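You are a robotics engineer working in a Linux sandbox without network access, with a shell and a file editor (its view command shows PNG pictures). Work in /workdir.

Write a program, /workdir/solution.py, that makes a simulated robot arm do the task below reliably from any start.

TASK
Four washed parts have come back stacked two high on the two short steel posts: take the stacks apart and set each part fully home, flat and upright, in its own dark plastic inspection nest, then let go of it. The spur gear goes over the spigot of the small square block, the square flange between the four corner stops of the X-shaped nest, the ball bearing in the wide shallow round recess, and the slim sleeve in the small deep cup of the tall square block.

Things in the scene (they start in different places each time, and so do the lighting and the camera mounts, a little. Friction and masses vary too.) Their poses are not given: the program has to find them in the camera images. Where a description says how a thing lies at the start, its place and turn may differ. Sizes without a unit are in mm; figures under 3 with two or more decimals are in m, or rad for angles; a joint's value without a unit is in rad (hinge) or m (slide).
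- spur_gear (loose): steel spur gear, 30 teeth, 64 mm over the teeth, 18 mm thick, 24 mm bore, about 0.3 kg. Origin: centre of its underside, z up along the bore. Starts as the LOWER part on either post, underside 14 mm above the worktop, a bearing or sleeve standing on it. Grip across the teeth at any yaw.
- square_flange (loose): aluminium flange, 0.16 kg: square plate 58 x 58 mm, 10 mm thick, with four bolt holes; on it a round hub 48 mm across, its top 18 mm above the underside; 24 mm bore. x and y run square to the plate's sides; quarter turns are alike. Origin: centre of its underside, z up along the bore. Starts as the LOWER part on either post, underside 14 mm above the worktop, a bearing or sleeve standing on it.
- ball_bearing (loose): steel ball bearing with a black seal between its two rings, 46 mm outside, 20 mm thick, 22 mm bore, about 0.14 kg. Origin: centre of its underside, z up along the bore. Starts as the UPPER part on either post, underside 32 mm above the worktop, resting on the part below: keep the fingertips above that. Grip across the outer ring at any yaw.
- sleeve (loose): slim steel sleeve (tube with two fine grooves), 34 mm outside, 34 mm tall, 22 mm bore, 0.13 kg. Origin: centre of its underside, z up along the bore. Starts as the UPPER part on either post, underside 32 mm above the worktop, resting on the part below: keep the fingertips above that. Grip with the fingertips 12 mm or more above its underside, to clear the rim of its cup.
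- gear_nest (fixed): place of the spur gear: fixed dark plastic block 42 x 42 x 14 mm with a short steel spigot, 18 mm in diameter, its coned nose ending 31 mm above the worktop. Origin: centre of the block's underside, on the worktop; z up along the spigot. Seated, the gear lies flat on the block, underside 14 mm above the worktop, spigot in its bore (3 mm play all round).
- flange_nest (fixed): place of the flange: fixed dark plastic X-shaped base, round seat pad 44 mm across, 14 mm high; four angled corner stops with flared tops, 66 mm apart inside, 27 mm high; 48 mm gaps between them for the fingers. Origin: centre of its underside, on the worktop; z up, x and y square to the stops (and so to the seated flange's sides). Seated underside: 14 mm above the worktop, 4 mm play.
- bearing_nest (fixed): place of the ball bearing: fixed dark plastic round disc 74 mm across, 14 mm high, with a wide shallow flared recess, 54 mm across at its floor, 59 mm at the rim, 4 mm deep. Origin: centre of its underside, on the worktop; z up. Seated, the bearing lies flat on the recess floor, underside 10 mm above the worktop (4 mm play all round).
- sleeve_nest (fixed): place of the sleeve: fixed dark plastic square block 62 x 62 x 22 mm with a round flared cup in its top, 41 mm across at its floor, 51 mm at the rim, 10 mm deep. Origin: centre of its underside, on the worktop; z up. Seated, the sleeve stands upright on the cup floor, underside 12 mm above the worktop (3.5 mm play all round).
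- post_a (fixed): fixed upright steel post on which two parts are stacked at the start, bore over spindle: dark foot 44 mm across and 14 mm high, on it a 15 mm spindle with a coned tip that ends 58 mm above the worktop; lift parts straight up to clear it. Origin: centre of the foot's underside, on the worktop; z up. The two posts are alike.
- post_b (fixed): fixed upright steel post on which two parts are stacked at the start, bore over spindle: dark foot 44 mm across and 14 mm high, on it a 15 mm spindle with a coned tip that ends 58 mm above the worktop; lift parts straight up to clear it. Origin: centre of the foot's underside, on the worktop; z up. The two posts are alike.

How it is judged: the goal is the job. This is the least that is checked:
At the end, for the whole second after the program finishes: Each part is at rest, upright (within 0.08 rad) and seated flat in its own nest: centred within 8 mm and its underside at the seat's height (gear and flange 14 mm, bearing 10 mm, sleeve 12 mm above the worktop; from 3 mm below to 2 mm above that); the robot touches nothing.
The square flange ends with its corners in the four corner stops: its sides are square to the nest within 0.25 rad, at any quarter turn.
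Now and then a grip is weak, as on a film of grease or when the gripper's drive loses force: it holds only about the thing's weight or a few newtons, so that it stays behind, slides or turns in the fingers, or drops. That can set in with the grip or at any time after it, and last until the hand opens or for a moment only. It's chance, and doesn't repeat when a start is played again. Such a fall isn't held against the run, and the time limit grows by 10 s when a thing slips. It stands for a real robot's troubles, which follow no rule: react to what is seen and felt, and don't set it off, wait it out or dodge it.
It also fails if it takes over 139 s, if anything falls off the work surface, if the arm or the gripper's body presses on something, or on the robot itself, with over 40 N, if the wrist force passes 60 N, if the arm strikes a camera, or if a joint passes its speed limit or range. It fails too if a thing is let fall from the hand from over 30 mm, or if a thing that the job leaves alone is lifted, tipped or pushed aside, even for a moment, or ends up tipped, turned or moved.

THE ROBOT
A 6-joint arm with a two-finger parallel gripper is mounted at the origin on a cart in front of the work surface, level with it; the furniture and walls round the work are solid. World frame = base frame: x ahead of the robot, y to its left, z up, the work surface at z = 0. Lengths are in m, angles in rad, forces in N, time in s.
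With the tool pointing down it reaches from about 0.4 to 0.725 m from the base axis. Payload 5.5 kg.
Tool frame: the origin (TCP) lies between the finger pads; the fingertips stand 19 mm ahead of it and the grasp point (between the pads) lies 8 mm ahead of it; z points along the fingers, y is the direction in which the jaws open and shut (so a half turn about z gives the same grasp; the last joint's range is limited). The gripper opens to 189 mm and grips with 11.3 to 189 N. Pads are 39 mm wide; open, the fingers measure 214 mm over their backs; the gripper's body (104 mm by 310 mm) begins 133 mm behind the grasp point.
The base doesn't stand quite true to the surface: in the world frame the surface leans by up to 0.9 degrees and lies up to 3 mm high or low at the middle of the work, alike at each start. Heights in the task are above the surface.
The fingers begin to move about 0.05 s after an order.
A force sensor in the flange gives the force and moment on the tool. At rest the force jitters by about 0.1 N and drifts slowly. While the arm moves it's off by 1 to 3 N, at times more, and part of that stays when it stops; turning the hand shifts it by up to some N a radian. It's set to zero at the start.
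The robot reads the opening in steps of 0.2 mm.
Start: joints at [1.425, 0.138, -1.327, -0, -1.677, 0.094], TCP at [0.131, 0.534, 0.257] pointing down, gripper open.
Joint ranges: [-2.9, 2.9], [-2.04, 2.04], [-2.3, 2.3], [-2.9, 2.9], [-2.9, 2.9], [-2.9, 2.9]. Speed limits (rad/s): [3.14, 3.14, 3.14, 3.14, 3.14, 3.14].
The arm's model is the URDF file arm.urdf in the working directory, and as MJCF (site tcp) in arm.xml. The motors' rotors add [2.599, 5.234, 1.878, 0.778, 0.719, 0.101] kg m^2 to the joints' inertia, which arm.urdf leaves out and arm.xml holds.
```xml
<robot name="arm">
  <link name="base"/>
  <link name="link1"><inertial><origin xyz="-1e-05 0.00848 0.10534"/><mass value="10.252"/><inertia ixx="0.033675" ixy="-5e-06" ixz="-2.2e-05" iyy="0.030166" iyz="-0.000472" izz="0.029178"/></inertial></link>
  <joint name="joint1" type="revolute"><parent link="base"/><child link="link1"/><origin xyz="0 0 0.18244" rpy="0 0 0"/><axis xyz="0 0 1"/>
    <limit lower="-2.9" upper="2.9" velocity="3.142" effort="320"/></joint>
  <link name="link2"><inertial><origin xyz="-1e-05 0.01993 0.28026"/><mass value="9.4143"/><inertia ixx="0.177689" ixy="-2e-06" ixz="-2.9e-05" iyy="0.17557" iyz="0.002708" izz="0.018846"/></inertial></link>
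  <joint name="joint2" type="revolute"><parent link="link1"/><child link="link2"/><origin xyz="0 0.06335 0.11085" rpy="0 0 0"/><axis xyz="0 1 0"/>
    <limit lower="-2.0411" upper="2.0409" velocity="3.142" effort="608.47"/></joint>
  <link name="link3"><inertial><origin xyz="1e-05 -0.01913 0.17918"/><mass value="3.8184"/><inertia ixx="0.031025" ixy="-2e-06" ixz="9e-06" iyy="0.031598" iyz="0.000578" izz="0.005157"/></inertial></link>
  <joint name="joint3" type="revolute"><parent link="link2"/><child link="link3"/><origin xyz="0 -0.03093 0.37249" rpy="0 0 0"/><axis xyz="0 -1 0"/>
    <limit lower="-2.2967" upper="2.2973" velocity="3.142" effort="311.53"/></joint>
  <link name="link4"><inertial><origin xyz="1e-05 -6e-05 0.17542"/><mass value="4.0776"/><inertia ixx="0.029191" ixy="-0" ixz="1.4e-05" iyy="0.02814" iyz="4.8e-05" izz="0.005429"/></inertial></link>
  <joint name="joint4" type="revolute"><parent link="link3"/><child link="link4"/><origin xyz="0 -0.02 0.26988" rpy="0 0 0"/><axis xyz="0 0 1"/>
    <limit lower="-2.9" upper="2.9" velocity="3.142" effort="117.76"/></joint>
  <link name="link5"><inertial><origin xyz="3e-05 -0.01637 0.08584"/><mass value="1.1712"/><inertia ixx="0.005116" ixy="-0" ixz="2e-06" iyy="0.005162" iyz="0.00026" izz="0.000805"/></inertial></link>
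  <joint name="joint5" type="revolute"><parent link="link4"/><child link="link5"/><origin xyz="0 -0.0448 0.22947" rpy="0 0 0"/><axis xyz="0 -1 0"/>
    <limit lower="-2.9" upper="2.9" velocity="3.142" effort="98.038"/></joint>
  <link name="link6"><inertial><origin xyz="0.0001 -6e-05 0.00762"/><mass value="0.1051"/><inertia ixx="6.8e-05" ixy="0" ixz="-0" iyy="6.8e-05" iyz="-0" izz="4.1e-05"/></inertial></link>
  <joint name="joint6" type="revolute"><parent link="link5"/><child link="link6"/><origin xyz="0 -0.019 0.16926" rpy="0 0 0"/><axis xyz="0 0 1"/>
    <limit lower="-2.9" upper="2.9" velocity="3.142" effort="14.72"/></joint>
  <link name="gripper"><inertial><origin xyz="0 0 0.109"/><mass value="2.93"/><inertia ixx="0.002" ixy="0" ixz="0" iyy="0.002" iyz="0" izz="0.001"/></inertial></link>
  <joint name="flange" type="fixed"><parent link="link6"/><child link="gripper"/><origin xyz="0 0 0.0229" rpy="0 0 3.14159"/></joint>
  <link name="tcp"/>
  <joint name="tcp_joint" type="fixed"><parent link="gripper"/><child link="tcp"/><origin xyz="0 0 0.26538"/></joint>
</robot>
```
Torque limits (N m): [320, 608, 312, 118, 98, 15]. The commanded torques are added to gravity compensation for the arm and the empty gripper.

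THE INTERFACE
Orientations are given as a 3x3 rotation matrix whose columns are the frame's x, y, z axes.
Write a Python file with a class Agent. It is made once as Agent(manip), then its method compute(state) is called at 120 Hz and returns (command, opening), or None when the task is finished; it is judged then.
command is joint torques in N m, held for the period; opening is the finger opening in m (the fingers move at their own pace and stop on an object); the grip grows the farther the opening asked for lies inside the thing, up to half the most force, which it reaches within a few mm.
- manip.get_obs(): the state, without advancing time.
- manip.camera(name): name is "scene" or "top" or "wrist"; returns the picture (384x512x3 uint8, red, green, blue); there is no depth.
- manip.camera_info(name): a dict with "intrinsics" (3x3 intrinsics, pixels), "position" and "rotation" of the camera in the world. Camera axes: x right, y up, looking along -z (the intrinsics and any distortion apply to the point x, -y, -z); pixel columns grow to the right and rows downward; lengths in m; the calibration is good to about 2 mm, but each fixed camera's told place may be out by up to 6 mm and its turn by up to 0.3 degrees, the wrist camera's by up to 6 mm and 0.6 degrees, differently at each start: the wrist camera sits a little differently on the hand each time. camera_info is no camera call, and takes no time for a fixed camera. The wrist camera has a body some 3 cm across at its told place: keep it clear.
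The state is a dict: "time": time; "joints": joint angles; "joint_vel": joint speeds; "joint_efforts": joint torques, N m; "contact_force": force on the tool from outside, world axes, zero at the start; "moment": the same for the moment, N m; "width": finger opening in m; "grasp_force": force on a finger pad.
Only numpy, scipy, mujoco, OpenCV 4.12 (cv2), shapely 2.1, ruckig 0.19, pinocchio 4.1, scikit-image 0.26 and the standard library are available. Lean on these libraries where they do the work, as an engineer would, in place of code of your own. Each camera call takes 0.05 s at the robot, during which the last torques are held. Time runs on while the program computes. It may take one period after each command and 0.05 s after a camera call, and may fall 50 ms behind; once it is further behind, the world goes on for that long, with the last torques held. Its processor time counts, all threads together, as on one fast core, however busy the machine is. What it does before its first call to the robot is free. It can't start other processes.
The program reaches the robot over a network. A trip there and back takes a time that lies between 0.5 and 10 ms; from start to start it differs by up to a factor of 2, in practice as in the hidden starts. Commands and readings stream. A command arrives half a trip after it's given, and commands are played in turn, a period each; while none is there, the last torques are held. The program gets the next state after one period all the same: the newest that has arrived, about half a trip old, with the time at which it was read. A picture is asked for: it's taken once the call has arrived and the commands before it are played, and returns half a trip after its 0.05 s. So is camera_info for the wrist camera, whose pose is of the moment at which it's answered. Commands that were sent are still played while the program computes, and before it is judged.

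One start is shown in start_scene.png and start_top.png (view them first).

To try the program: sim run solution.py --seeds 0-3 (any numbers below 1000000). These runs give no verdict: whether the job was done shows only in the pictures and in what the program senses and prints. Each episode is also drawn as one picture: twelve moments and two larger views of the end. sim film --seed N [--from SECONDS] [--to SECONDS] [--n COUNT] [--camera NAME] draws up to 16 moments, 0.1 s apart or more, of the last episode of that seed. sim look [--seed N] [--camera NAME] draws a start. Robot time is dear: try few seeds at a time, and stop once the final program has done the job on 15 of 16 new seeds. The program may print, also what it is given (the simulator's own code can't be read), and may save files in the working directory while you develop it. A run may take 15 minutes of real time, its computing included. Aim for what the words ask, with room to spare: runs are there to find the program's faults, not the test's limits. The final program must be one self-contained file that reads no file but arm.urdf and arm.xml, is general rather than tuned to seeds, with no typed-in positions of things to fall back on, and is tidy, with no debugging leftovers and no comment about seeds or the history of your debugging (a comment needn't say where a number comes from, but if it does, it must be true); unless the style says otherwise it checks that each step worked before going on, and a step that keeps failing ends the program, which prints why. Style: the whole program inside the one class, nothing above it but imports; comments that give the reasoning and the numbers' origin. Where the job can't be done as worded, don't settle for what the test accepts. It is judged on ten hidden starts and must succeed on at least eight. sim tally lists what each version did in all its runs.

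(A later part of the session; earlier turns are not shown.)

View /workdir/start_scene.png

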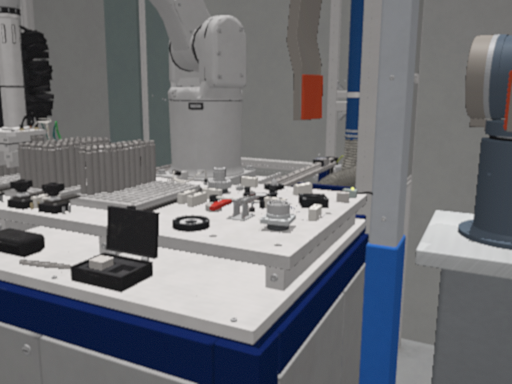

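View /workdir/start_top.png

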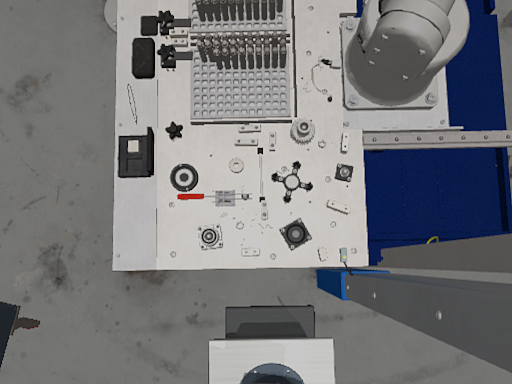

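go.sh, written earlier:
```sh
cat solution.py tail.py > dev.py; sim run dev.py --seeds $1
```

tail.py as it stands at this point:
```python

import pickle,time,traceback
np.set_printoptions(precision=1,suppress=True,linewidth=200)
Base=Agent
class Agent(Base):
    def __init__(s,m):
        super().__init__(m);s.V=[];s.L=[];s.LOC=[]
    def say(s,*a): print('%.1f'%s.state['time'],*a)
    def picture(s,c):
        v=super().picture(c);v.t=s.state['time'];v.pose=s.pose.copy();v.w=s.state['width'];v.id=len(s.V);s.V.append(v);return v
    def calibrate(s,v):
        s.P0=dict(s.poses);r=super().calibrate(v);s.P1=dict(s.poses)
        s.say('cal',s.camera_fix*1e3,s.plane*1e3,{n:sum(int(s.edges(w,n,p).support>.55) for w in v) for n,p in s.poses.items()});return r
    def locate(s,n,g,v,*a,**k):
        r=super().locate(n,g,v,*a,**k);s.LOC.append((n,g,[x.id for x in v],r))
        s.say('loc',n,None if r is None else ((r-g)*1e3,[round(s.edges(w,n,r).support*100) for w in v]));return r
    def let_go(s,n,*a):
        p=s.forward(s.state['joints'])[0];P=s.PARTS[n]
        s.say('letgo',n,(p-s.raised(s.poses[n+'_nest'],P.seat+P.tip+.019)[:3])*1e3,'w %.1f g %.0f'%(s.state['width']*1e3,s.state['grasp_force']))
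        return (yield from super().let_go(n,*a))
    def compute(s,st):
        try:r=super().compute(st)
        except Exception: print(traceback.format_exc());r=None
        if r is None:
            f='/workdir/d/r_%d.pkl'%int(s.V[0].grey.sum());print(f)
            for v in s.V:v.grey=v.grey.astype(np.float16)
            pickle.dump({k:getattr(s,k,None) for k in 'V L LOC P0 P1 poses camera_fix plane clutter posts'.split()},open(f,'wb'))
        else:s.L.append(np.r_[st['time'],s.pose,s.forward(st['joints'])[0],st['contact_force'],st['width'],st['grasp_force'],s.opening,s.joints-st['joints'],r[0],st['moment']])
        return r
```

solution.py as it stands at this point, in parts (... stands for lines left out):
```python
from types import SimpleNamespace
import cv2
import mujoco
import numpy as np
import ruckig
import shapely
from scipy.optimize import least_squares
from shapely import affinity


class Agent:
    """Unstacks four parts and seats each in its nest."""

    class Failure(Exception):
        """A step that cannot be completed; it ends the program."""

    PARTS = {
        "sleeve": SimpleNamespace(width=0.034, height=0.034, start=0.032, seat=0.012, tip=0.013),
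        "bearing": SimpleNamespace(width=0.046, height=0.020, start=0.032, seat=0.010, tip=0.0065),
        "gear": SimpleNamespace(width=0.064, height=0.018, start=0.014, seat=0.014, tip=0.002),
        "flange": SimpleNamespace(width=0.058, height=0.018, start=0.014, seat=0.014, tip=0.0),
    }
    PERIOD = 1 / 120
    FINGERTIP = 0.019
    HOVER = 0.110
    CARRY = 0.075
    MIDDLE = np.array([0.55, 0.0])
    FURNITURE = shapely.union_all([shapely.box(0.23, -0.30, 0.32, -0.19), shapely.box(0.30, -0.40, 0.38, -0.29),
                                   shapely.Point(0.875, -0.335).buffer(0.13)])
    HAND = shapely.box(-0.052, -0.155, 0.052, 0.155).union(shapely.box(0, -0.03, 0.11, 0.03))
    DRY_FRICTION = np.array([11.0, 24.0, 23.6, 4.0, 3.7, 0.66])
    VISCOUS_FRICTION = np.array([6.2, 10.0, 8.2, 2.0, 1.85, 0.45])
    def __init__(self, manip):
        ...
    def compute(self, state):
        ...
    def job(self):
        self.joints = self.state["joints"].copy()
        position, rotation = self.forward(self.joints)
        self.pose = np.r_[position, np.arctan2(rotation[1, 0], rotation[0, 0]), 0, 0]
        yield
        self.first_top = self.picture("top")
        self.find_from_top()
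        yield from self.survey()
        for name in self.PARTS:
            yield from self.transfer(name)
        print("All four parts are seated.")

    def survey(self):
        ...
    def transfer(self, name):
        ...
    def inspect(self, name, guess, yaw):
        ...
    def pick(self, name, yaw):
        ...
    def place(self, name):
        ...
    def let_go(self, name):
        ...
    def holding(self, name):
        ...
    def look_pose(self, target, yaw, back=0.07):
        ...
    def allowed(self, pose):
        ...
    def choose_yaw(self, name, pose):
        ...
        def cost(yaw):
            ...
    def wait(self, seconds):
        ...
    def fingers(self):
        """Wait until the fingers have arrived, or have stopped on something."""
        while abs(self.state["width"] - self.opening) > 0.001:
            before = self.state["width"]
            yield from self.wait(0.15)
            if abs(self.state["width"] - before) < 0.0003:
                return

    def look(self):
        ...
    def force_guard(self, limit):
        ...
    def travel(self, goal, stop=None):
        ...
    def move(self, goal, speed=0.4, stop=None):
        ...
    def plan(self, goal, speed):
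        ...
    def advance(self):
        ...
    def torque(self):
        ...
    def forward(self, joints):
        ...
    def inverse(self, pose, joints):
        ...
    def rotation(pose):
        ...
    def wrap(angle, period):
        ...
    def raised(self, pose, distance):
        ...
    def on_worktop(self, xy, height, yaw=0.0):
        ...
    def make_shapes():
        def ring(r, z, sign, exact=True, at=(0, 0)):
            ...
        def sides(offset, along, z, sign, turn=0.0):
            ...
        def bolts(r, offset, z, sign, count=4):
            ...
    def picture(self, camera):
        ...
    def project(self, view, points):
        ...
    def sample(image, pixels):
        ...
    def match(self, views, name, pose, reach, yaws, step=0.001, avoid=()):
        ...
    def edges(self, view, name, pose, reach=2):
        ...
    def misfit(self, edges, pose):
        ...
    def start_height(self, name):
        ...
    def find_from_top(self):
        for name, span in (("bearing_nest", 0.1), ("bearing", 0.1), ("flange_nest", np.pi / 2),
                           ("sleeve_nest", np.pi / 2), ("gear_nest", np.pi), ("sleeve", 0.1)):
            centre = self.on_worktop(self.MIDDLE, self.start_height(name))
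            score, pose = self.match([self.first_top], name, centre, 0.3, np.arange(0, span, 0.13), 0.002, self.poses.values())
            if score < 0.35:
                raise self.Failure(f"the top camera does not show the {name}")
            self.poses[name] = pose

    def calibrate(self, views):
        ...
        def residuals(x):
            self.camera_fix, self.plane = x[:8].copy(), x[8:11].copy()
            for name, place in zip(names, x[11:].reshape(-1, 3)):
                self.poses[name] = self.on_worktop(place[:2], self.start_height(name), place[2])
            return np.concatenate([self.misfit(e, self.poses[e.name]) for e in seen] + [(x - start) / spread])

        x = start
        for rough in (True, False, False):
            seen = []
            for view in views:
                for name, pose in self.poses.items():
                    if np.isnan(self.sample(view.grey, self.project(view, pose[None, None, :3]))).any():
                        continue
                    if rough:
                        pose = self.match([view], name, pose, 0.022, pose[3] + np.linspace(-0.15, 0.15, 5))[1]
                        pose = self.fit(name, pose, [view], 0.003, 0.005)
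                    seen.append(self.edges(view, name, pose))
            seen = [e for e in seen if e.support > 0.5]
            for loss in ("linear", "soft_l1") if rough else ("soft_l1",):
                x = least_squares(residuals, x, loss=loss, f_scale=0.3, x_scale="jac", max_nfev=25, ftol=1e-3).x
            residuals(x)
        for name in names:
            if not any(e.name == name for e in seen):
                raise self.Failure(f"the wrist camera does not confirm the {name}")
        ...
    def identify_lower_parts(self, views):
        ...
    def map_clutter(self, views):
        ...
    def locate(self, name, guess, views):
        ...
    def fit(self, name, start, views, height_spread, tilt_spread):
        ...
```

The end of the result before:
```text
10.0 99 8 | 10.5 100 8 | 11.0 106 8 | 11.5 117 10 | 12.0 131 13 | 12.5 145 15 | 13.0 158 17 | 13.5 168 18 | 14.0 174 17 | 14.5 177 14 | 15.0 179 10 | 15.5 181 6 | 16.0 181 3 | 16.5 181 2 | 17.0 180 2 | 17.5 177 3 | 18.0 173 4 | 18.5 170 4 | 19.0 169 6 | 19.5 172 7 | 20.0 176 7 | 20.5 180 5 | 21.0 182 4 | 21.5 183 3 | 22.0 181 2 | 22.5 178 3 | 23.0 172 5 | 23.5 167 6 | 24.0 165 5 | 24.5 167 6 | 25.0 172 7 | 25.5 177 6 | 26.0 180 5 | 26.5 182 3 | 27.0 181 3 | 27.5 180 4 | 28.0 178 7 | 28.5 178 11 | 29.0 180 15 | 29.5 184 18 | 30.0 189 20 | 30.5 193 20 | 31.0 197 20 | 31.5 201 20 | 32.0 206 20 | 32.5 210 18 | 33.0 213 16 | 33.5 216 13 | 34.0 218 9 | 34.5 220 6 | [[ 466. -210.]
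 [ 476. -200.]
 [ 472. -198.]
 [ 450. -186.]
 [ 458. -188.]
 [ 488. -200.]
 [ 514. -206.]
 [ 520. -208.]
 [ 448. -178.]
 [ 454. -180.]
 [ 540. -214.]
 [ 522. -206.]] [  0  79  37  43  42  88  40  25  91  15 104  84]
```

```bash
cd /workdir; cp solution.py v1.py; mkdir -p old; mv d/r_* old/; cat > solution.py <<'E'
from types import SimpleNamespace

import cv2
import mujoco
import numpy as np
import ruckig
import shapely
from scipy.optimize import least_squares
from shapely import affinity


class Agent:
    """Takes two stacks of parts apart and seats each part in its nest.

    The top camera finds the nests and the stacks to within a centimetre. The nests have only 3 to 4 mm of play,
    less than the wrist camera's told pose may be out, so the hand then looks at everything from many sides, and one
    fit gives the camera's true mount, the worktop's lean and the places of the things. Each part is gripped,
    carried, lowered until the wrist feels the seat, let go and looked at. A part that slips is found and gripped again.

    A pose is (x, y, z, yaw, tilt about x, tilt about y); the tool's pose has no tilt when it points straight down.
    Steps that take time are generators, which compute() advances once a period.
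    """

    class Failure(Exception):
        """A step that cannot be completed; it ends the program."""

    # From the task: width across the grip, height, underside at the start and when seated, and play in the nest.
    # "tip" is the fingertips' height above the underside: as deep as leaves 4 mm or more over the nest's rim, or
    # 2 mm over whatever the part lies on. The order is that of the job: the tall sleeve first, then the bearing.
    PARTS = {
        "sleeve": SimpleNamespace(width=0.034, height=0.034, start=0.032, seat=0.012, play=0.0035, tip=0.015),
        "bearing": SimpleNamespace(width=0.046, height=0.020, start=0.032, seat=0.010, play=0.004, tip=0.008),
        "gear": SimpleNamespace(width=0.064, height=0.018, start=0.014, seat=0.014, play=0.003, tip=0.003),
        "flange": SimpleNamespace(width=0.058, height=0.018, start=0.014, seat=0.014, play=0.004, tip=0.002),
    }
    ATTEMPTS = 4
    PERIOD = 1 / 120
    FINGERTIP = 0.019
    WIDE_OPEN = 0.189
    CARRY = 0.075  # A carried underside: clears the 58 mm spindles even if the part has slid to the fingertips.
    HOVER = 0.110  # The empty TCP: the fingertips pass 25 mm over the taller stack, and a pixel is about 1 mm.
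    OVERHEAD = 0.080  # A thing this far along the tool's x is nearly under the wrist camera, which sits 88 mm out.
    MIDDLE = np.array([0.55, 0.0])  # The middle of the arm's reach, where the hand is free to turn.

    # The cell's tall furniture, measured in the fixed cameras' pictures: two pillars and the other robot's foot.
    FURNITURE = shapely.union_all([shapely.box(0.23, -0.30, 0.315, -0.192), shapely.box(0.30, -0.40, 0.38, -0.29),
                                   shapely.Point(0.875, -0.335).buffer(0.13)])
    HAND = shapely.box(-0.052, -0.155, 0.052, 0.155).union(shapely.box(0, -0.03, 0.11, 0.03))  # Body and camera.
    # The toggle clamp's red handle is solid and may hang over a nest. Triangulation put its middle this high; it is
    # about 10 mm thick, so whatever stays below 40 mm passes under it.
    HANDLE_HEIGHT = 0.048

    # Joint friction (N m, N m s/rad), estimated from the torques in free moves of this arm.
    DRY_FRICTION = np.array([11.0, 24.0, 23.6, 7.5, 3.7, 0.66])
    VISCOUS_FRICTION = np.array([6.2, 10.0, 8.2, 3.0, 1.85, 0.45])

    def __init__(self, manip):
        cv2.setNumThreads(1)
        self.manip = manip
        self.model = mujoco.MjModel.from_xml_path("arm.xml")
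        self.model.opt.gravity[:] = 0  # The robot compensates gravity itself.
        self.data = mujoco.MjData(self.model)
        self.shapes = self.make_shapes()
        self.camera_fix = np.zeros(8)  # Wrist camera: shift, turn, focal length, radial distortion.
        self.plane = np.zeros(3)  # Worktop: height at MIDDLE, slope along x, slope along y.
        self.poses, self.posts = {}, []
        self.first_top = self.clutter = self.handle = None
        self.state = self.pose = self.joints = self.path = self.parked = None
        self.velocity, self.acceleration, self.integral = np.zeros((3, 6))
        self.resting = True
        self.opening = self.WIDE_OPEN
        self.script = self.job()

    def compute(self, state):
        self.state = state
        try:
            next(self.script)
        except StopIteration:
            return None
        except self.Failure as reason:
            print(f"Stopped: {reason}.")
            return None
        return self.torque(), self.opening

    # ------------------------------------------------------------------ the job

    def job(self):
        self.joints = self.state["joints"].copy()
        position, rotation = self.forward(self.joints)
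        self.pose = self.parked = np.r_[position, np.arctan2(rotation[1, 0], rotation[0, 0]), 0, 0]
        yield
        self.first_top = self.picture("top")
        self.find_from_top()
        yield from self.survey()
        for name in self.PARTS:
            yield from self.transfer(name)
        print("All four parts are seated.")

    def survey(self):
        """Look at each thing from above and from one side, for parallax. Along the tour the hand turns through half
        a circle, which tells an error in the camera's mount from an error in a thing's place."""
        rough, views = dict(self.poses), []
        order = sorted(rough, key=lambda name: -rough[name][1])
        for name, wish in zip(order, (1.6, 0.8, 1.6, 0.0, -0.8, -1.6)):
            above = self.viewpoint(rough[name], wish)
            inwards = self.MIDDLE - above[:2]
            aside = np.r_[above[:2] + 0.09 * inwards / np.linalg.norm(inwards), above[2:]]
            for pose in filter(self.allowed, (above, aside)):
                views.append((yield from self.look(pose)))
        views.append((yield from self.look(self.viewpoint(rough[order[2]], -1.6))))
        self.calibrate(views)
        self.first_top.position[:2] += np.median([self.poses[name] - rough[name] for name in rough], 0)[:2]
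        self.identify_lower_parts(views)
        self.map_clutter(views)
        self.handle = self.find_handle(self.first_top, self.MIDDLE, 0.3)
        if any(self.handle.dwithin(shapely.Point(pose[:2]), 0.065) for pose in self.poses.values()):
            centre = np.array(self.handle.centroid.coords[0])
            self.handle = self.find_handle((yield from self.look(self.viewpoint(centre, 0.0))), centre, 0.05)

    def transfer(self, name):
        """Bring one part to its nest, starting afresh from wherever it is seen after a mishap."""
        expected = self.poses[name]
        entry = self.plan_entry(name)
        for attempt in range(self.ATTEMPTS + 1):
            pose = None if expected is None else (yield from self.glance(name, expected))
            self.poses[name] = (yield from self.search(name)) if pose is None else pose
            if self.seated(name):
                return
            if attempt < self.ATTEMPTS:
                expected = yield from self.pick(name)
                if self.holding(name):
                    expected = yield from self.place(name, entry)
        raise self.Failure(f"the {name} is not seated after {self.ATTEMPTS} attempts")

    def pick(self, name):
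        """Grip and lift. If the part stays behind, return where it should still be (None if that is unknown)."""
        part, pose = self.PARTS[name], self.poses[name]
        grip = self.plan_grip(name, pose)
        self.opening = part.width + 0.010
        yield from self.travel(self.raised(grip, self.HOVER - 0.015 - grip[2]))
        yield from self.fingers()
        if not (yield from self.move(grip, speed=0.045, stop=self.force_guard(10))):
            self.opening = part.width - 0.010
            yield from self.fingers()
        if not self.holding(name):
            print(f"The fingers did not get hold of the {name}.")
            yield from self.let_go(name)
            return None
        lifted = self.on_worktop(grip[:2], self.CARRY + part.tip + self.FINGERTIP, grip[3])
        snagged = self.force_guard(25)
        stopped = yield from self.move(lifted, speed=0.1, stop=lambda: snagged() or not self.holding(name))
        if stopped or not self.holding(name):
            print(f"The {name} did not come up with the hand.")
            yield from self.wait(0.1)
            if self.holding(name):
                yield from self.move(grip, speed=0.03, stop=self.force_guard(40))
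            yield from self.let_go(name)
        return pose

    def place(self, name, entry):
        """Carry, lower and let go. Return the seat's pose if the part was felt to land on it, otherwise None."""
        part, seat = self.PARTS[name], self.seat(name)
        # Half turns give the same grip: take the nearest that has room.
        yaws = [y for y in entry.yaw + np.pi * np.arange(-1, 2) if self.allowed(self.look_pose(seat, y, 0.0))]
        yaw = min(yaws, key=lambda y: abs(y - self.pose[3]))

        def tool(shift, underside):
            return self.raised(self.on_worktop(seat[:2] + shift, underside, yaw), part.tip + self.FINGERTIP)

        def feel(goal, speed, force):
            touched = self.force_guard(force)
            return (yield from self.move(goal, speed, lambda: touched() or not self.holding(name)))

        # With 1 to 3 N of error in the moving sensor, 10 N is a sure touch at speed, and 6 N at a creep.
        early = ((yield from self.travel(tool(entry.outer, self.CARRY), 0.3, lambda: not self.holding(name)))
                 or (yield from feel(tool(entry.outer, entry.height), entry.speed, 10))
                 or (yield from feel(tool(entry.inner, entry.height), 0.02, 10)))
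        landed = not early and (yield from feel(tool(entry.inner, part.seat - 0.004), 0.015, 6))
        gap = self.forward(self.state["joints"])[0][2] - tool(entry.inner, part.seat)[2]
        yield from self.wait(0.05)
        held = self.holding(name)
        if held and gap > 0.025:
            yield from self.move(self.raised(self.pose, 0.003), 0.02)
            raise self.Failure(f"something stops the {name} {gap * 1000:.0f} mm over its seat, too high to let go")
        yield from self.let_go(name)
        if held and landed and abs(gap) < 0.0025:
            return seat
        print(f"The {name} was let go {gap * 1000:.0f} mm off its height." if held else f"The {name} slipped out.")
        return None

    def let_go(self, name):
        """Open only a little, to stay off the neighbours, and rise."""
        self.opening = max(self.PARTS[name].width + 0.008, self.state["width"] + 0.004)
        yield from self.fingers()
        yield from self.move(np.r_[self.pose[:2], self.HOVER, self.pose[3:]], speed=0.2)

    def holding(self, name):
        """Without the part, the fingers close to 10 mm under its width; with it they read up to 2 mm under."""
        width = self.PARTS[name].width
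        return self.opening < width and abs(self.state["width"] - width) < 0.004

    def seat(self, name):
        return self.raised(self.poses[name + "_nest"], self.PARTS[name].seat)

    def seated(self, name):
        """Within the nest's play a part has nothing to rest on but the seat, so its place is the sharp test; height
        and tilt, which the camera measures less well, only have to agree."""
        offset = self.poses[name] - self.seat(name)
        if name == "flange":
            off_centre = abs(offset[:2] @ self.rotation(self.seat(name))[:2, :2]).max()
            off_centre += 0.029 * abs(self.wrap(offset[3], np.pi / 2))
        else:
            off_centre = np.hypot(*offset[:2])
        return off_centre < self.PARTS[name].play + 0.0012 and abs(offset[2]) < 0.004 and np.hypot(*offset[4:]) < 0.15

    def glance(self, name, expected):
        """Check from straight above, where a bore shows best, that a part lies where it should; None if not."""
        yaw = self.pose[3] if np.hypot(*(expected - self.pose)[:2]) < 0.02 else self.plan_grip(name, expected)[3]
        view = yield from self.look(self.viewpoint(expected, yaw))
        return self.confirm(name, expected, [view])

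    def search(self, name):
        """Find a part that is not where it should be: first under the hand, then wherever the top camera sees news."""
        near = min((self.pose, self.poses[name], self.seat(name)), key=lambda pose: (
            0.09 if pose is self.pose else np.hypot(*(pose - self.pose)[:2])))
        pose = yield from self.examine(name, near[:2])
        if pose is not None:
            return pose
        yield from self.travel(self.parked)
        yield from self.rest()
        for spot in self.find_changes(name, self.picture("top")):
            pose = yield from self.examine(name, spot)
            if pose is not None:
                return pose
        raise self.Failure(f"the {name} is not to be seen lying face up within reach")

    def examine(self, name, spot):
        """Look at a spot from up to five places and return the part's full pose, or None if it is not there."""
        above, views = self.viewpoint(spot, self.pose[3]), []
        for step in ((0, 0), (0, 0.06), (-0.05, 0), (0, -0.06), (0.05, 0)):
            pose = np.r_[above[:2] + self.rotation(above)[:2, :2] @ step, above[2:]]
            if self.allowed(pose):
                views.append((yield from self.look(pose)))
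        return self.locate(name, self.on_worktop(spot, 0.0), views)

    # ------------------------------------------------------------------ planning

    def look_pose(self, target, yaw, back):
        return np.r_[target[:2] - back * np.array([np.cos(yaw), np.sin(yaw)]), self.HOVER, yaw, 0, 0]

    def viewpoint(self, target, wish):
        """The pose with the camera over the target whose yaw is nearest to the wish."""
        for back in (self.OVERHEAD, 0.04, 0.13):
            poses = [self.look_pose(target, wish + turn, back) for turn in sorted(np.arange(-30, 31) * 0.2, key=abs)]
            for pose in filter(self.allowed, poses):
                return pose
        raise self.Failure(f"the hand has no room to look at x = {target[0]:.2f}, y = {target[1]:.2f}")

    def allowed(self, pose):
        """Whether the arm reaches a pose clear of the furniture. From the URDF: the wrist is 458 mm behind the TCP
        and 51 mm beside the arm's plane, the shoulder is 293 mm high, and the two can be 375 to 872 mm apart."""
        wrist = self.raised(pose, 0.458)
        radius = np.hypot(*wrist[:2])
        heading = np.arctan2(wrist[1], wrist[0]) + 0.051 / radius
        arm = shapely.LineString([(0, 0), (radius * np.cos(heading), radius * np.sin(heading))])
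        return (0.40 < np.hypot(radius, wrist[2] - 0.293) < 0.83 and abs(heading - pose[3]) < 2.7
                and arm.distance(self.FURNITURE) > 0.07
                and self.put(self.HAND, self.raised(pose, 0.2)).distance(self.FURNITURE) > 0.02)

    def yaws(self, name, pose):
        """Yaws with room for the hand; the flange is gripped square to its sides, the round parts anyhow."""
        yaws = pose[3] + np.arange(-4, 5) * np.pi / 2 if name == "flange" else np.arange(-18, 19) * np.pi / 18
        yaws = [yaw for yaw in yaws if self.allowed(self.look_pose(pose, yaw, 0.0))]
        if not yaws:
            raise self.Failure(f"the hand has no room to hold the {name} at x = {pose[0]:.2f}, y = {pose[1]:.2f}")
        return yaws

    def finger_outline(self, name):
        """The fingers, 39 by 12.5 mm, from shut on the part to 5 mm off it."""
        half = self.PARTS[name].width / 2
        return shapely.MultiPolygon([shapely.box(-0.02, side * half, 0.02, side * (half + 0.018)) for side in (1, -1)])

    def crowding(self, name, pose, yaw):
        """How much clutter lies under and just round the fingers; the nests and posts nearby count extra."""
        across = self.PARTS[name].width / 2 + np.arange(0.005, 0.024, 0.002)
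        local = np.dstack(np.meshgrid(np.arange(-0.024, 0.025, 0.002), np.r_[across, -across]))
        spots = pose[:2] + local @ self.rotation([0, 0, 0, yaw, 0, 0])[:2, :2].T
        cost = np.nan_to_num(self.sample(self.clutter, (spots - self.MIDDLE + 0.4) / 0.002))
        for other in self.posts + [self.seat(part) for part in self.PARTS]:
            if np.hypot(*(other - pose)[:2]) > 0.02:
                cost += 2 * np.clip((0.05 - np.linalg.norm(spots - other[:2], axis=2)) / 0.02, 0, 1)
        return cost.mean() + 0.01 * abs(yaw - self.pose[3])

    def plan_grip(self, name, pose):
        """The grip with the most room for the fingers, leaning with the part as far as the arm can."""
        def cost(yaw):
            fingers = self.put(self.finger_outline(name), np.r_[pose[:3], yaw])
            return self.crowding(name, pose, yaw) + fingers.dwithin(self.handle, 0.004)

        yaws = sorted(self.yaws(name, pose), key=cost)
        middle = self.raised(pose, self.PARTS[name].tip + 0.006)
        grips = [self.raised(np.r_[middle[:3], yaw, share * pose[4:]], self.FINGERTIP - 0.006)
                 for share in (1, 0.5, 0) for yaw in yaws[:6]]
        return next(filter(self.allowed, grips), grips[-len(yaws[:6])])

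    def plan_entry(self, name):
        """The way into a nest: down to "height" at the shift "outer", across to the shift "inner", down to the seat.

        Both shifts are zero unless the clamp's handle is in the way. Then the nest's play is used to keep the fingers
        and whatever is tall beside the handle, and whatever is low slides in under it, 2 mm over the nest's rim.
        """
        part, seat = self.PARTS[name], self.seat(name)
        disc, nothing = shapely.Point(0, 0).buffer(part.width / 2), shapely.Polygon()
        tall, low, height = {
            "bearing": (nothing, disc, 0.0165),
            "flange": (shapely.Point(0, 0).buffer(0.024), disc.envelope, 0.029),
        }.get(name, (disc, nothing, part.seat + 0.020))
        compass = np.array([(np.cos(a), np.sin(a)) for a in np.arange(16) * np.pi / 8])
        core = self.handle.buffer(-0.003)

        def room(outline, shift, yaw):
            """Distance to the handle, from -3 mm (overlap) to 5 mm (plenty)."""
            return np.fmin(self.put(outline, np.r_[seat[:2] + shift, 0, yaw]).distance(core) - 0.003, 0.005)

        tall, options = tall.union(self.finger_outline(name)), []
        for yaw in self.yaws(name, seat):
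            inner = np.zeros(2)
            if room(tall, inner, yaw) < 0.003:
                shifts = np.vstack([[inner]] + [compass * share * (part.play - 0.0006) for share in (0.5, 1)])
                inner = max(shifts, key=lambda s: min(room(tall, s, yaw), 0.003) - 0.3 * np.hypot(*s))
            spare = min(room(tall, inner, yaw), 0.003)
            slides = (step * distance for distance in np.arange(0, 0.05, 0.003) for step in compass)
            slide = next((s for s in slides if room(low, inner + s, yaw) > 0.003
                          and all(room(tall, inner + k * s, yaw) > spare - 0.0002 for k in (0.33, 0.67, 1))), None)
            if spare > -0.001 and slide is not None:
                cost = self.crowding(name, seat, yaw) + 400 * (0.003 - spare) + 100 * np.hypot(*inner)
                speed = 0.045 if room(tall.union(low), np.zeros(2), yaw) >= 0.005 else 0.025
                options.append(SimpleNamespace(cost=cost, yaw=yaw, inner=inner, outer=inner + slide, speed=speed,
                                               height=height if slide.any() else part.seat + 0.020))
        if not options:
            raise self.Failure(f"the clamp's handle hangs over the {name}'s nest and leaves no way in")
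        return min(options, key=lambda option: option.cost)

    # ------------------------------------------------------------------ motion

    def wait(self, seconds):
        end = self.state["time"] + seconds
        while self.state["time"] < end:
            yield

    def fingers(self):
        """Wait until the fingers have arrived, or have stopped on something."""
        while abs(self.state["width"] - self.opening) > 0.001:
            before = self.state["width"]
            yield from self.wait(0.15)
            if abs(self.state["width"] - before) < 0.0003:
                return

    def rest(self):
        """Settle, then let friction hold the arm: no torque is the safe one to be held through a long computation."""
        yield from self.wait(0.08)
        self.resting = True
        yield from self.wait(0.03)

    def look(self, pose):
        self.opening = self.WIDE_OPEN
        yield from self.travel(pose)
        yield from self.fingers()
        yield from self.rest()
        return self.picture("wrist")

    def force_guard(self, limit):
        """A test for a change in the wrist force from now on; the sensor's zero wanders too much to be of use."""
        start = self.state["contact_force"].copy()
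        return lambda: np.linalg.norm(self.state["contact_force"] - start) > limit

    def travel(self, goal, speed=0.4, stop=None):
        """Move over the work: directly if the hand has room, else turning first, last, or in the middle."""
        middle = np.r_[self.MIDDLE, max(goal[2], self.pose[2])]
        routes = ([goal], [np.r_[self.pose[:3], goal[3:]], goal], [np.r_[goal[:3], self.pose[3:]], goal],
                  [np.r_[middle, self.pose[3:]], np.r_[middle, goal[3:]], goal])

        def clear(route):
            return all(self.allowed(p) for a, b in zip([self.pose] + route, route) for p in np.linspace(a, b, 16)[1:-1])

        for point in next(filter(clear, routes), routes[-1]):
            if (yield from self.move(point, speed, stop)):
                return True
        return False

    def move(self, goal, speed, stop=None):
        """Move in a straight line. If stop() comes true on the way, brake and return True."""
        yield
        yield  # After a long computation the first states are stale.
        self.plan(goal, speed)
        stopped = False
        while self.state["time"] < self.path.start + self.path.curve.duration:
            if stop and not stopped and stop():
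                stopped = True
                self.plan(None, speed)
            yield
        return stopped

    def plan(self, goal, speed):
        """Start a jerk-limited path to the goal, or to a quick halt if there is none. Turning the hand at 1.5 rad/s
        leaves the last joint, which also undoes the first joint's turn, well under its 3.14 rad/s."""
        self.advance()
        task = ruckig.InputParameter(6)
        task.current_position, task.current_velocity = self.pose, self.velocity
        task.current_acceleration = self.acceleration
        task.max_velocity = [speed] * 3 + [1.5, 0.4, 0.4]
        task.max_acceleration = [1.2] * 3 + [5, 1.5, 1.5]
        task.max_jerk = [8] * 3 + [30, 10, 10]
        if goal is None:
            task.control_interface = ruckig.ControlInterface.Velocity
            task.max_jerk = [60] * 6
        else:
            task.target_position = goal
            task.synchronization = ruckig.Synchronization.Phase
        curve = ruckig.Trajectory(6)
        ruckig.Ruckig(6).calculate(task, curve)
        self.path = SimpleNamespace(curve=curve, start=self.state["time"])
        self.resting = False

    def advance(self):
        if self.path:
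            curve, elapsed = self.path.curve, self.state["time"] - self.path.start
            self.pose, self.velocity, self.acceleration = np.array(curve.at_time(min(elapsed, curve.duration)))
            if elapsed >= curve.duration:
                self.velocity, self.acceleration = np.zeros((2, 6))

    def torque(self):
        """Computed torque with a PID loop of about 25 rad/s, which the 20 ms or so of delay leave well damped."""
        self.advance()
        step = 0.01
        self.joints = self.inverse(self.pose)
        before, after = (self.inverse(self.pose + self.velocity * t + self.acceleration * t * t / 2)
                         for t in (-step, step))
        speed, acceleration = (after - before) / (2 * step), (after - 2 * self.joints + before) / step ** 2
        error = self.joints - self.state["joints"]
        if self.resting and abs(error).max() < 0.01:
            self.integral[:] = 0
            return np.zeros(6)
        self.integral = np.clip(self.integral + 2500 * error * self.PERIOD, -2, 2)
        self.data.qpos[:], self.data.qvel[:] = self.state["joints"], speed
        self.data.qacc[:] = acceleration + 600 * error + 40 * (speed - self.state["joint_vel"]) + self.integral
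        mujoco.mj_inverse(self.model, self.data)
        # Dry friction is met the way each joint ought to go; meeting less than all of it avoids hunting.
        heading = np.tanh((speed + 0.015 * acceleration + 5 * error) / 0.004)
        return self.data.qfrc_inverse + 0.9 * self.DRY_FRICTION * heading + self.VISCOUS_FRICTION * speed

    def forward(self, joints):
        self.data.qpos[:] = joints
        mujoco.mj_kinematics(self.model, self.data)
        return self.data.site_xpos[0].copy(), self.data.site_xmat[0].reshape(3, 3).copy()

    def inverse(self, pose):
        """Newton's method from the last joint target, which is never more than a step away."""
        wanted, joints, jacobian = self.rotation(pose) * (1, -1, -1), self.joints, np.zeros((6, 6))
        for _ in range(20):
            position, rotation = self.forward(joints)
            turn = wanted @ rotation.T
            error = np.r_[pose[:3] - position, (turn - turn.T)[(2, 0, 1), (1, 2, 0)] / 2]
            if abs(error).max() < 1e-8:
                break
            mujoco.mj_comPos(self.model, self.data)
            mujoco.mj_jacSite(self.model, self.data, jacobian[:3], jacobian[3:], 0)
            joints = joints + np.linalg.solve(jacobian, error)
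        return joints

    # ------------------------------------------------------------------ geometry

    @staticmethod
    def rotation(pose):
        return cv2.Rodrigues(np.array([pose[4], pose[5], 0.0]))[0] @ cv2.Rodrigues(np.array([0.0, 0.0, pose[3]]))[0]

    @staticmethod
    def wrap(angle, period):
        return (angle + period / 2) % period - period / 2

    @staticmethod
    def put(outline, pose):
        c, s = np.cos(pose[3]), np.sin(pose[3])
        return affinity.affine_transform(outline, (c, -s, s, c, pose[0], pose[1]))

    def raised(self, pose, distance):
        return np.r_[pose[:3] + distance * self.rotation(pose)[:, 2], pose[3:]]

    def on_worktop(self, xy, height, yaw=0.0):
        level, slope_x, slope_y = self.plane
        return np.r_[xy, height + level + (xy - self.MIDDLE) @ self.plane[1:], yaw, slope_y, -slope_x]

    def level_grid(self, centre, reach, step, height):
        xy = centre + np.dstack(np.meshgrid(*[np.arange(-reach, reach, step)] * 2))
        return np.dstack([xy, height + self.plane[0] + (xy - self.MIDDLE) @ self.plane[1:]])

    # ------------------------------------------------------------------ vision: tools

    @staticmethod
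    def make_shapes():
        """The edges that each thing shows from above, in mm in its own frame.

        Outlines and bores are the task's. Seat discs, bolt heads, the seal, the bolt holes and the gear's two face
        grooves were measured in wrist pictures, in which dark areas look 0.2 mm larger all round. The sign says whether
        it gets lighter (1) or darker (-1) outwards, or either (0). Outlines move with side walls and shadows, so they
        help to recognise a thing, but only the "exact" edges are used to measure it.
        """
        def ring(r, z, sign, exact=True, at=(0, 0), most=48):
            a = np.linspace(0, 2 * np.pi, int(np.clip(2.6 * r, 12, most)), endpoint=False)
            return [(at[0] + r * c, at[1] + r * s, z, c, s, sign, exact) for c, s in zip(np.cos(a), np.sin(a))]

        def groove(r, z):
            return ring(r - 1.1, z, -1, most=20) + ring(r + 1.1, z, 1, most=20)

        def sides(offset, along, z, sign, turn=0.0):
            a = turn + np.arange(4) * np.pi / 2
            return [(offset * c - t * s, offset * s + t * c, z, c, s, sign, False)
                    for c, s in zip(np.cos(a), np.sin(a)) for t in np.r_[along, -along]]

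        def bolts(r, offset, z, sign, count=4):
            corners = offset * np.array([(1, 1), (-1, -1), (1, -1), (-1, 1)])
            return [row for corner in corners[:count] for row in ring(r, z, sign, at=corner)]

        rows = {
            "gear_nest": ring(11.8, 14, -1) + bolts(4.8, 15.3, 14, -1, 2) + sides(21, np.arange(1.5, 14, 2.5), 12, 1),
            "flange_nest": (ring(16.7, 14, -1) + bolts(4.9, 21.5, 10, -1) + ring(22, 10, 1, False)
                            + sides(6, np.arange(24, 37, 2.5), 5, 1, np.pi / 4)),
            "bearing_nest": ring(12.3, 10, 1) + ring(22.8, 10, -1) + ring(37, 12, 1, False),
            "sleeve_nest": ring(9.1, 12, -1) + bolts(4.4, 24.9, 22, -1) + sides(31, np.arange(1.5, 20, 3), 22, 1),
            "bearing": ring(11.2, 20, 1) + ring(14.5, 20, -1) + ring(19.3, 20, 1),
            "sleeve": ring(11.2, 34, 1) + ring(17, 34, 0, False, most=24),
            "flange": ring(12.2, 18, 1) + bolts(3.5, 23, 10, 1) + sides(29, np.arange(4, 27, 8), 10, 0),
            "gear": ring(12.2, 18, 1) + groove(18.8, 18) + groove(24, 18),
        }
        tables = {name: np.array(table, float) for name, table in rows.items()}
        return {name: SimpleNamespace(point=t[:, :3] / 1000, normal=np.c_[t[:, 3:5], np.zeros(len(t))],
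                                      sign=t[:, 5], exact=t[:, 6] > 0) for name, t in tables.items()}

    def picture(self, camera):
        colour = self.manip.camera(camera).astype(np.float32)
        grey = cv2.cvtColor(colour, cv2.COLOR_RGB2GRAY)
        red = (colour[..., 0] - colour[..., 1]) / (colour[..., 0] + 30)
        if camera == "wrist":
            grey = cv2.GaussianBlur(grey, (0, 0), 0.6)
            grey[305:] = grey[200:, :150] = grey[200:, 380:] = np.nan  # The gripper's body and its open fingers.
        info = {key: np.array(value) for key, value in self.manip.camera_info(camera).items()}
        return SimpleNamespace(grey=grey, red=red, wrist=camera == "wrist", **info)

    def project(self, view, points):
        fix = self.camera_fix * view.wrist
        local = ((points - view.position) @ view.rotation - fix[:3]) @ cv2.Rodrigues(fix[3:6])[0] * (1, -1, -1)
        flat = local[..., :2] / local[..., 2:]
        flat = flat * (1 + fix[6] + fix[7] * (flat[..., :1] ** 2 + flat[..., 1:] ** 2))
        return flat * view.intrinsics.diagonal()[:2] + view.intrinsics[:2, 2]

    @staticmethod
    def sample(image, pixels):
        return cv2.remap(image, pixels.astype(np.float32), None, cv2.INTER_LINEAR, borderValue=np.nan)

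    @staticmethod
    def edge_strength(grey):
        """0 on plain surfaces, 1 on clear edges, whatever the light."""
        light = np.log(grey + 12)
        return np.clip(4 * np.hypot(cv2.Sobel(light, -1, 1, 0), cv2.Sobel(light, -1, 0, 1)) - 0.4, 0, 1)

    def match(self, views, name, pose, reach, yaws, step=0.001, avoid=()):
        """Slide a shape about a pose, in its own plane, and return the best score (1 is perfect) and pose.

        The score is the agreement in the edges' directions alone, which survives glare, shadow and partial cover.
        """
        shape, frame = self.shapes[name], self.rotation(np.r_[pose[:3], 0, pose[4:]])
        rim = int(np.hypot(*shape.point[:, :2].T).max() / step) + 2
        count = int(reach / step) + rim
        u, v = np.meshgrid(*[np.arange(-count, count + 1) * step] * 2)
        grid = pose[:3] + np.dstack([u, v]) @ frame[:, :2].T
        score = np.zeros((len(yaws),) + u.shape, np.float32)
        faint = 0.025 if views[0].wrist else 0.1  # Contrasts below this fade out of the score as noise.
        for z in np.unique(shape.point[:, 2]):
            fields = 0
            for view in views:
                flat = np.log(self.sample(view.grey, self.project(view, grid + z * frame[:, 2])) + 12)
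                gx, gy = (np.nan_to_num(cv2.Sobel(flat, -1, *order) / 4) for order in ((1, 0), (0, 1)))
                gx, gy = (gx, gy) / np.sqrt(gx * gx + gy * gy + faint ** 2)
                fields = fields + np.array([gx, gy, gx * gx - gy * gy, 2 * gx * gy]) / len(views)
            level = shape.point[:, 2] == z
            sign, either = shape.sign[level], shape.sign[level] == 0
            for layer, yaw in zip(score, yaws):
                turn = self.rotation([0, 0, 0, yaw, 0, 0])[:2]
                column, row = np.rint(turn @ shape.point[level].T / step).astype(int) + rim
                nx, ny = turn @ shape.normal[level].T
                weights = sign * nx, sign * ny, either * (nx * nx - ny * ny), either * 2 * nx * ny
                for field, weight in zip(fields, weights):
                    if weight.any():
                        kernel = np.zeros((2 * rim + 1, 2 * rim + 1), np.float32)
                        np.add.at(kernel, (row, column), weight / len(shape.sign))
                        layer += cv2.filter2D(field, -1, kernel)
        score[:, np.maximum(abs(u), abs(v)) > reach] = -1
        for other in avoid:
            score[:, np.linalg.norm(grid[..., :2] - other[:2], axis=2) < 0.055] = -1
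        best = np.unravel_index(score.argmax(), score.shape)
        return float(score[best]), np.r_[grid[best[1:]], yaws[best[0]], pose[4:]]

    def edges(self, view, name, pose):
        """Find a shape's exact edges, to a fraction of a pixel, within 2 pixels of where a pose puts them.
        "support" is the share of them that lie within one pixel."""
        shape, frame = self.shapes[name], self.rotation(pose)
        point, sign = shape.point[shape.exact], shape.sign[shape.exact]
        world = pose[:3] + point @ frame.T
        pixel = self.project(view, world)
        normal = self.project(view, world + 1e-4 * shape.normal[shape.exact] @ frame.T) - pixel
        normal /= np.linalg.norm(normal, axis=1, keepdims=True)
        steps = np.arange(-3, 3.1, 0.5)
        profile = self.sample(view.grey, pixel[:, None] + steps[:, None] * normal[:, None])
        slope = np.nan_to_num(profile[:, 2:] - profile[:, :-2]) * sign[:, None]
        peak = slope[:, 1:-1].argmax(1) + 1
        left, top, right = (slope[np.arange(len(peak)), peak + k] for k in (-1, 0, 1))
        found = (top > 1.5) & (top >= left) & (top >= right)
        offset = steps[peak + 1] + 0.25 * (right - left) / np.maximum(2 * top - left - right, 1e-6)
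        return SimpleNamespace(view=view, name=name, point=point[found], normal=normal[found],
                               pixel=(pixel + offset[:, None] * normal)[found],
                               support=np.mean(found & (abs(offset) < 1)))

    def misfit(self, edges, pose):
        pixel = self.project(edges.view, pose[:3] + edges.point @ self.rotation(pose).T)
        return ((pixel - edges.pixel) * edges.normal).sum(1)

    def fit(self, name, start, views, height_spread, tilt_spread):
        """Refine a matched pose on the edges; the spreads say how far its height and tilt may be out."""
        pose, spread = start, np.array([0.02, 0.02, height_spread, 0.3, tilt_spread, tilt_spread])
        for _ in range(2):
            seen = [self.edges(view, name, pose) for view in views]
            pose = least_squares(lambda p: np.concatenate([self.misfit(e, p) for e in seen] + [(p - start) / spread]),
                                 pose, loss="soft_l1", f_scale=0.3, x_scale="jac", max_nfev=25, ftol=1e-3).x
        return pose

    # ------------------------------------------------------------------ vision: the scene

    def start_height(self, name):
        return self.PARTS[name].start if name in self.PARTS else 0.0

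    def find_from_top(self):
        """Rough poses of the nests and the upper parts. The most distinctive go first and claim their places."""
        for name, span in (("bearing_nest", 0.1), ("bearing", 0.1), ("flange_nest", np.pi / 2),
                           ("sleeve_nest", np.pi / 2), ("gear_nest", np.pi), ("sleeve", 0.1)):
            centre = self.on_worktop(self.MIDDLE, self.start_height(name))
            score, pose = self.match([self.first_top], name, centre, 0.3, np.arange(0, span, 0.13), 0.002,
                                     self.poses.values())
            if score < 0.35:
                raise self.Failure(f"the top camera does not show the {name}")
            self.poses[name] = pose

    def calibrate(self, views):
        """Fit the wrist camera, the worktop and the things' places to all the survey's pictures at once.
        The spreads of the camera's mount and of the worktop are about the task's tolerances."""
        names = list(self.poses)
        start = np.r_[np.zeros(11), np.ravel([self.poses[name][[0, 1, 3]] for name in names])]
        spread = np.r_[[0.004] * 3, [0.007] * 3, 0.005, 0.02, 0.003, 0.01, 0.01, np.ones(3 * len(names))]

        def residuals(x):
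            self.camera_fix, self.plane = x[:8].copy(), x[8:11].copy()
            for name, place in zip(names, x[11:].reshape(-1, 3)):
                self.poses[name] = self.on_worktop(place[:2], self.start_height(name), place[2])
            return np.concatenate([self.misfit(e, self.poses[e.name]) for e in seen] + [(x - start) / spread])

        x = start
        for rough in (True, False, False):
            seen = []
            for view in views:
                for name, pose in self.poses.items():
                    if np.isnan(self.sample(view.grey, self.project(view, pose[None, None, :3]))).any():
                        continue
                    if rough:
                        pose = self.match([view], name, pose, 0.022, pose[3] + np.linspace(-0.15, 0.15, 5))[1]
                        pose = self.fit(name, pose, [view], 0.003, 0.005)
                    seen.append(self.edges(view, name, pose))
            seen = [e for e in seen if e.support > 0.55]
            for loss in ("linear", "soft_l1") if rough else ("soft_l1",):
                x = least_squares(residuals, x, loss=loss, f_scale=0.3, x_scale="jac", max_nfev=25, ftol=1e-3).x
            residuals(x)
        for name in names:
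            if not any(e.name == name for e in seen):
                raise self.Failure(f"the wrist camera does not confirm the {name}")

    def identify_lower_parts(self, views):
        """The flange's bolt holes show round the part that stands on it; the gear is on the other post."""
        self.posts = [self.on_worktop(self.poses[name][:2], self.PARTS["gear"].start) for name in ("sleeve", "bearing")]
        found = []
        for post in self.posts:
            view = min(views, key=lambda v: np.linalg.norm(v.position - post[:3]))
            found.append(self.match([view], "flange", post, 0.008, np.arange(0, np.pi / 2, 0.05)))
        best = int(found[1][0] > found[0][0])
        self.poses["flange"], self.poses["gear"] = found[best][1], self.posts[1 - best]

    def map_clutter(self, views):
        """The worktop is plain, so edges on it mean things to keep the fingers off. The median over the wrist
        pictures drops the hand's moving shadow; the top picture has no such shadow and no gaps."""
        grid = self.level_grid(self.MIDDLE, 0.4, 0.002, 0.018)
        top = np.nan_to_num(self.sample(self.edge_strength(self.first_top.grey), self.project(self.first_top, grid)))
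        layers = [self.sample(cv2.blur(self.edge_strength(v.grey), (3, 3)), self.project(v, grid)) for v in views]
        self.clutter = ((np.ma.median(np.ma.masked_invalid(layers), 0).filled(top) + top) / 2).astype(np.float32)

    def find_handle(self, view, centre, reach):
        """The outline of the largest red thing round a spot; empty if there is none."""
        grid = self.level_grid(centre, reach, reach / 200, self.HANDLE_HEIGHT)
        red = np.nan_to_num(self.sample(view.red, self.project(view, grid)))
        count, labels = cv2.connectedComponents((red > max(0.15, 0.45 * red.max())).astype(np.uint8))
        if count < 2:
            return shapely.Polygon()
        return shapely.multipoints(grid[labels == np.bincount(labels.ravel())[1:].argmax() + 1, :2]).convex_hull

    def confirm(self, name, expected, views):
        """The pose of a part whose height and tilt are known, or None if it is not there."""
        yaws = expected[3] + np.arange(-0.8, 0.8, 0.05) if name == "flange" else [0.0]
        score, pose = self.match(views, name, expected, 0.009, yaws)
        return self.fit(name, pose, views, 1e-4, 1e-3) if score > 0.35 else None

    def locate(self, name, spot, views):
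        """The pose of a part that lies near a spot at any height, perhaps askew, or None if it is not there."""
        height = self.PARTS[name].height
        yaws = np.arange(0, np.pi / 2, 0.1) if name == "flange" else [0.0]
        score, pose = max((self.match(views, name, self.raised(spot, z), 0.04, yaws)
                           for z in np.arange(0, 0.06, 0.005)), key=lambda found: found[0])
        face = self.raised(pose, height)[:3]
        tilts = [(x, y) for x in np.arange(-0.6, 0.61, 0.2) for y in np.arange(-0.6, 0.61, 0.2) if np.hypot(x, y) < 0.7]
        leaning = max((self.match(views, name, self.raised(np.r_[face, 0, tilt], -height), 0.005, yaws)
                       for tilt in tilts), key=lambda found: found[0])
        if leaning[0] > score + 0.03:
            score, pose = leaning
        pose = self.fit(name, pose, views, 0.005, 0.05)
        return pose if self.match(views, name, pose, 0.001, [pose[3]])[0] > 0.4 else None

    def find_changes(self, name, view):
        """The three spots with the most edges that were not there at the start and that nothing known explains."""
        grid = self.level_grid(self.MIDDLE, 0.32, 0.002, 0.02)
        pixels = self.project(self.first_top, grid)
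        change = np.log((view.grey + 12) / (self.first_top.grey + 12))
        change = abs(change - np.median(change)) > 0.1
        news = np.nan_to_num(self.sample(self.edge_strength(view.grey) * change, pixels))
        known = [(post, 0.03) for post in self.posts]
        known += [(self.poses[other], part.width / 2 + 0.006) for other, part in self.PARTS.items() if other != name]
        for pose, radius in known:
            news[np.linalg.norm(grid[..., :2] - pose[:2], axis=2) < radius] *= 0.2
        news = cv2.GaussianBlur(news, (0, 0), self.PARTS[name].width / 3 / 0.002)
        news[abs(np.linalg.norm(grid[..., :2], axis=2) - 0.56) > 0.21] = 0  # Out of reach.
        spots = []
        for _ in range(3):
            spots.append(grid[np.unravel_index(news.argmax(), news.shape)][:2])
            news[np.linalg.norm(grid[..., :2] - spots[-1], axis=2) < 0.05] = 0
        return spots
E
cat > tail.py <<'E'

import pickle,time,traceback
np.set_printoptions(precision=1,suppress=True,linewidth=200)
Base=Agent
class Agent(Base):
    def __init__(s,m):
        super().__init__(m);s.V=[];s.L=[];s.LOC=[];s.dumped=False
    def say(s,*a): print('%.1f'%s.state['time'],*a)
    def picture(s,c):
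        v=super().picture(c);v.t=s.state['time'];v.pose=s.pose.copy();v.id=len(s.V);s.V.append(v);return v
    def calibrate(s,v):
        s.P0=dict(s.poses);s.NS=len(v);super().calibrate(v);s.P1=dict(s.poses)
        s.say('cal',s.camera_fix*1e3,s.plane*1e3,[sum(int(s.edges(w,n,p).support>.55) for w in v) for n,p in s.poses.items()])
    def rec(s,k,n,g,v,r):
        s.LOC.append((k,n,g,[x.id for x in v],r,dict(s.poses)))
        s.say(k,n,*([None] if r is None else ((r-g)[[0,1,2,4,5] if k=='locate' else [0,1]]*1e3,'%.2f'%s.match(v,n,r,.001,[r[3]])[0])));return r
    def locate(s,n,g,v): return s.rec('locate',n,g,v,super().locate(n,g,v))
    def confirm(s,n,g,v): return s.rec('confirm',n,g,v,super().confirm(n,g,v))
    def plan_entry(s,n):
        e=super().plan_entry(n)
        if e.speed<.04:s.say('entry',n,e.inner*1e3,e.outer*1e3,'%.2f %.2f'%(e.yaw,e.cost),np.array(s.handle.bounds)*1e3)
        return e
    def let_go(s,n,*a):
        p=s.forward(s.state['joints'])[0];P=s.PARTS[n]
        s.say('letgo',n,(p-s.raised(s.poses[n+'_nest'],P.seat+P.tip+.019)[:3])*1e3,'w %.1f g %.0f'%(s.state['width']*1e3,s.state['grasp_force']))
        return (yield from super().let_go(n,*a))
    def dump(s):
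        f='/workdir/d/r_%d.pkl'%int(s.V[0].grey.sum());print(f)
        pickle.dump({k:getattr(s,k,None) for k in 'V L LOC P0 P1 NS poses camera_fix plane clutter posts handle pose'.split()},open(f,'wb'))
    def compute(s,st):
        try:r=super().compute(st)
        except Exception: print(traceback.format_exc());r=None
        if r is None:s.dump()
        else:s.L.append(np.r_[st['time'],s.pose,s.forward(st['joints'])[0],st['contact_force'],st['width'],st['grasp_force'],s.opening,s.joints-st['joints'],r[0],st['moment']])
        if len(s.L)>30 and np.linalg.norm(s.L[-1][10:13]-s.L[-20][10:13])>25:s.say('KNOCK',s.L[-1][10:13]-s.L[-20][10:13],s.pose*1e3)
        return r
E
sh go.sh 2-5
```

```text
seed 2: ran (60.68 s, 4.5 s of it while the program computed)
  peaks (forces smoothed over 0.04 s; joint_speed as a share of its limit): {'wrist_N': 10.03, 'joint_speed': 0.72}
  printed:
    15.8 cal [-1.3  2.9  0.4  3.   2.7  5.3  1.2  3.3] [ -0.1   1.8 -12.7] [4, 9, 7, 8, 3, 4]
    19.7 confirm sleeve [-0.1 -0.3] 0.80
    25.9 letgo sleeve [ 0.1  0.3 -0.3] w 32.8 g 95
    27.7 confirm sleeve [0.2 0.8] 1.00
    29.2 confirm bearing [-0.  0.] 1.00
    35.6 letgo bearing [ 0.  -0.   0.1] w 44.9 g 95
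    37.5 confirm bearing [ 0.4 -0.2] 1.00
    39.0 confirm gear [-0.  -0.6] 0.93
    46.8 letgo gear [ 0.   0.2 -0.6] w 62.5 g 95
    48.6 confirm gear [ 0.  -0.2] 0.93
    49.9 confirm flange [ 1.  -0.4] 0.87
    57.2 letgo flange [0.1 0.3 0.5] w 57.4 g 94
    59.1 confirm flange [-0.5  0.2] 0.84
    All four parts are seated.
    /workdir/d/r_24880066.pkl
seed 3: ran (70.14 s, 9.82 s of it while the program computed)
  peaks (forces smoothed over 0.04 s; joint_speed as a share of its limit): {'wrist_N': 11.77, 'joint_speed': 0.69}
  printed:
    16.9 cal [-2.  -0.9 -3.4  4.5 -6.4 -1.2  1.6  0.7] [  0.7   3.5 -14. ] [10, 5, 4, 3, 6, 4]
    21.5 confirm sleeve [ 0.7 -0.2] 0.79
    28.0 letgo sleeve [0.  0.  0.9] w 33.2 g 95
    29.8 confirm sleeve [-0.3  0.2] 0.99
    31.4 confirm bearing [-0.2  0.1] 1.00
    37.9 letgo bearing [ 0.   0.4 -0.5] w 44.4 g 95
    39.7 confirm bearing [0.1 0.5] 0.99
    40.9 confirm gear [ 0.  -0.2] 0.71
    47.6 letgo gear [ 0.  -0.  -0.3] w 63.2 g 95
    49.4 confirm gear [-0.2 -0. ] 0.74
    50.5 confirm flange [-0.6  0.6] 0.85
    58.3 letgo flange [-0.1  0.3 -3.9] w 57.9 g 21
    The flange was let go -4 mm off its height.
    63.5 locate flange [-0.2  0.5 14.   0.8  9. ] 0.80
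    All four parts are seated.
    /workdir/d/r_23723372.pkl
seed 4: stopped at 23.67 s: the arm or the gripper's body pressed on something with over 40 N (gripper body/arm wrist3 on robot_arm c12) (23.67 s, 4.21 s of it while the program computed)
  peaks (forces smoothed over 0.04 s; joint_speed as a share of its limit): {'wrist_N': 57.95, 'joint_speed': 0.66}
  printed:
    15.4 cal [-0.8 -3.3  1.6  4.8 -1.4 -5.5  1.   1.1] [ -1.    0.6 -14.6] [6, 2, 7, 8, 10, 7]
    19.6 confirm sleeve [ 0.1 -0.2] 0.98
    23.7 KNOCK [-134.7   48.4   25.5] [ 648.6 -114.6  109.8  523.6  -14.6   -0.6]
seed 5: ran (62.47 s, 5.0 s of it while the program computed)
  peaks (forces smoothed over 0.04 s; joint_speed as a share of its limit): {'wrist_N': 10.38, 'joint_speed': 0.73}
  printed:
    17.5 cal [-2.7 -5.3 -0.2  0.9 -1.9  4.8  0.9  2.4] [  0.   -1.3 -15.9] [6, 2, 5, 4, 7, 8]
    21.5 confirm sleeve [-0.  -0.1] 0.94
    28.0 letgo sleeve [ 0.2 -0.2  0.3] w 33.2 g 95
    29.9 confirm sleeve [ 0.4 -0.3] 1.00
    31.4 confirm bearing [0.1 0. ] 1.00
    38.1 letgo bearing [ 0.1  0.2 -0.4] w 44.7 g 95
    40.1 confirm bearing [-0.1  0.3] 1.00
    41.2 confirm gear [-0.  -0.2] 0.96
    48.2 letgo gear [0.1 0.2 0. ] w 62.0 g 94
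    50.0 confirm gear [-0.4  0.2] 0.88
    51.5 confirm flange [-0.9 -0.2] 0.90
    59.1 letgo flange [ 0.1  0.2 -0.2] w 57.4 g 95
    60.9 confirm flange [0.1 0.1] 0.74
    All four parts are seated.
    /workdir/d/r_24292196.pkl
seed 2 drawn, picture: /workdir/pics/film_15_2.png
seed 3 drawn, picture: /workdir/pics/film_15_3.png
seed 4 drawn, picture: /workdir/pics/film_15_4.png
seed 5 drawn, picture: /workdir/pics/film_15_5.png
4 run
```

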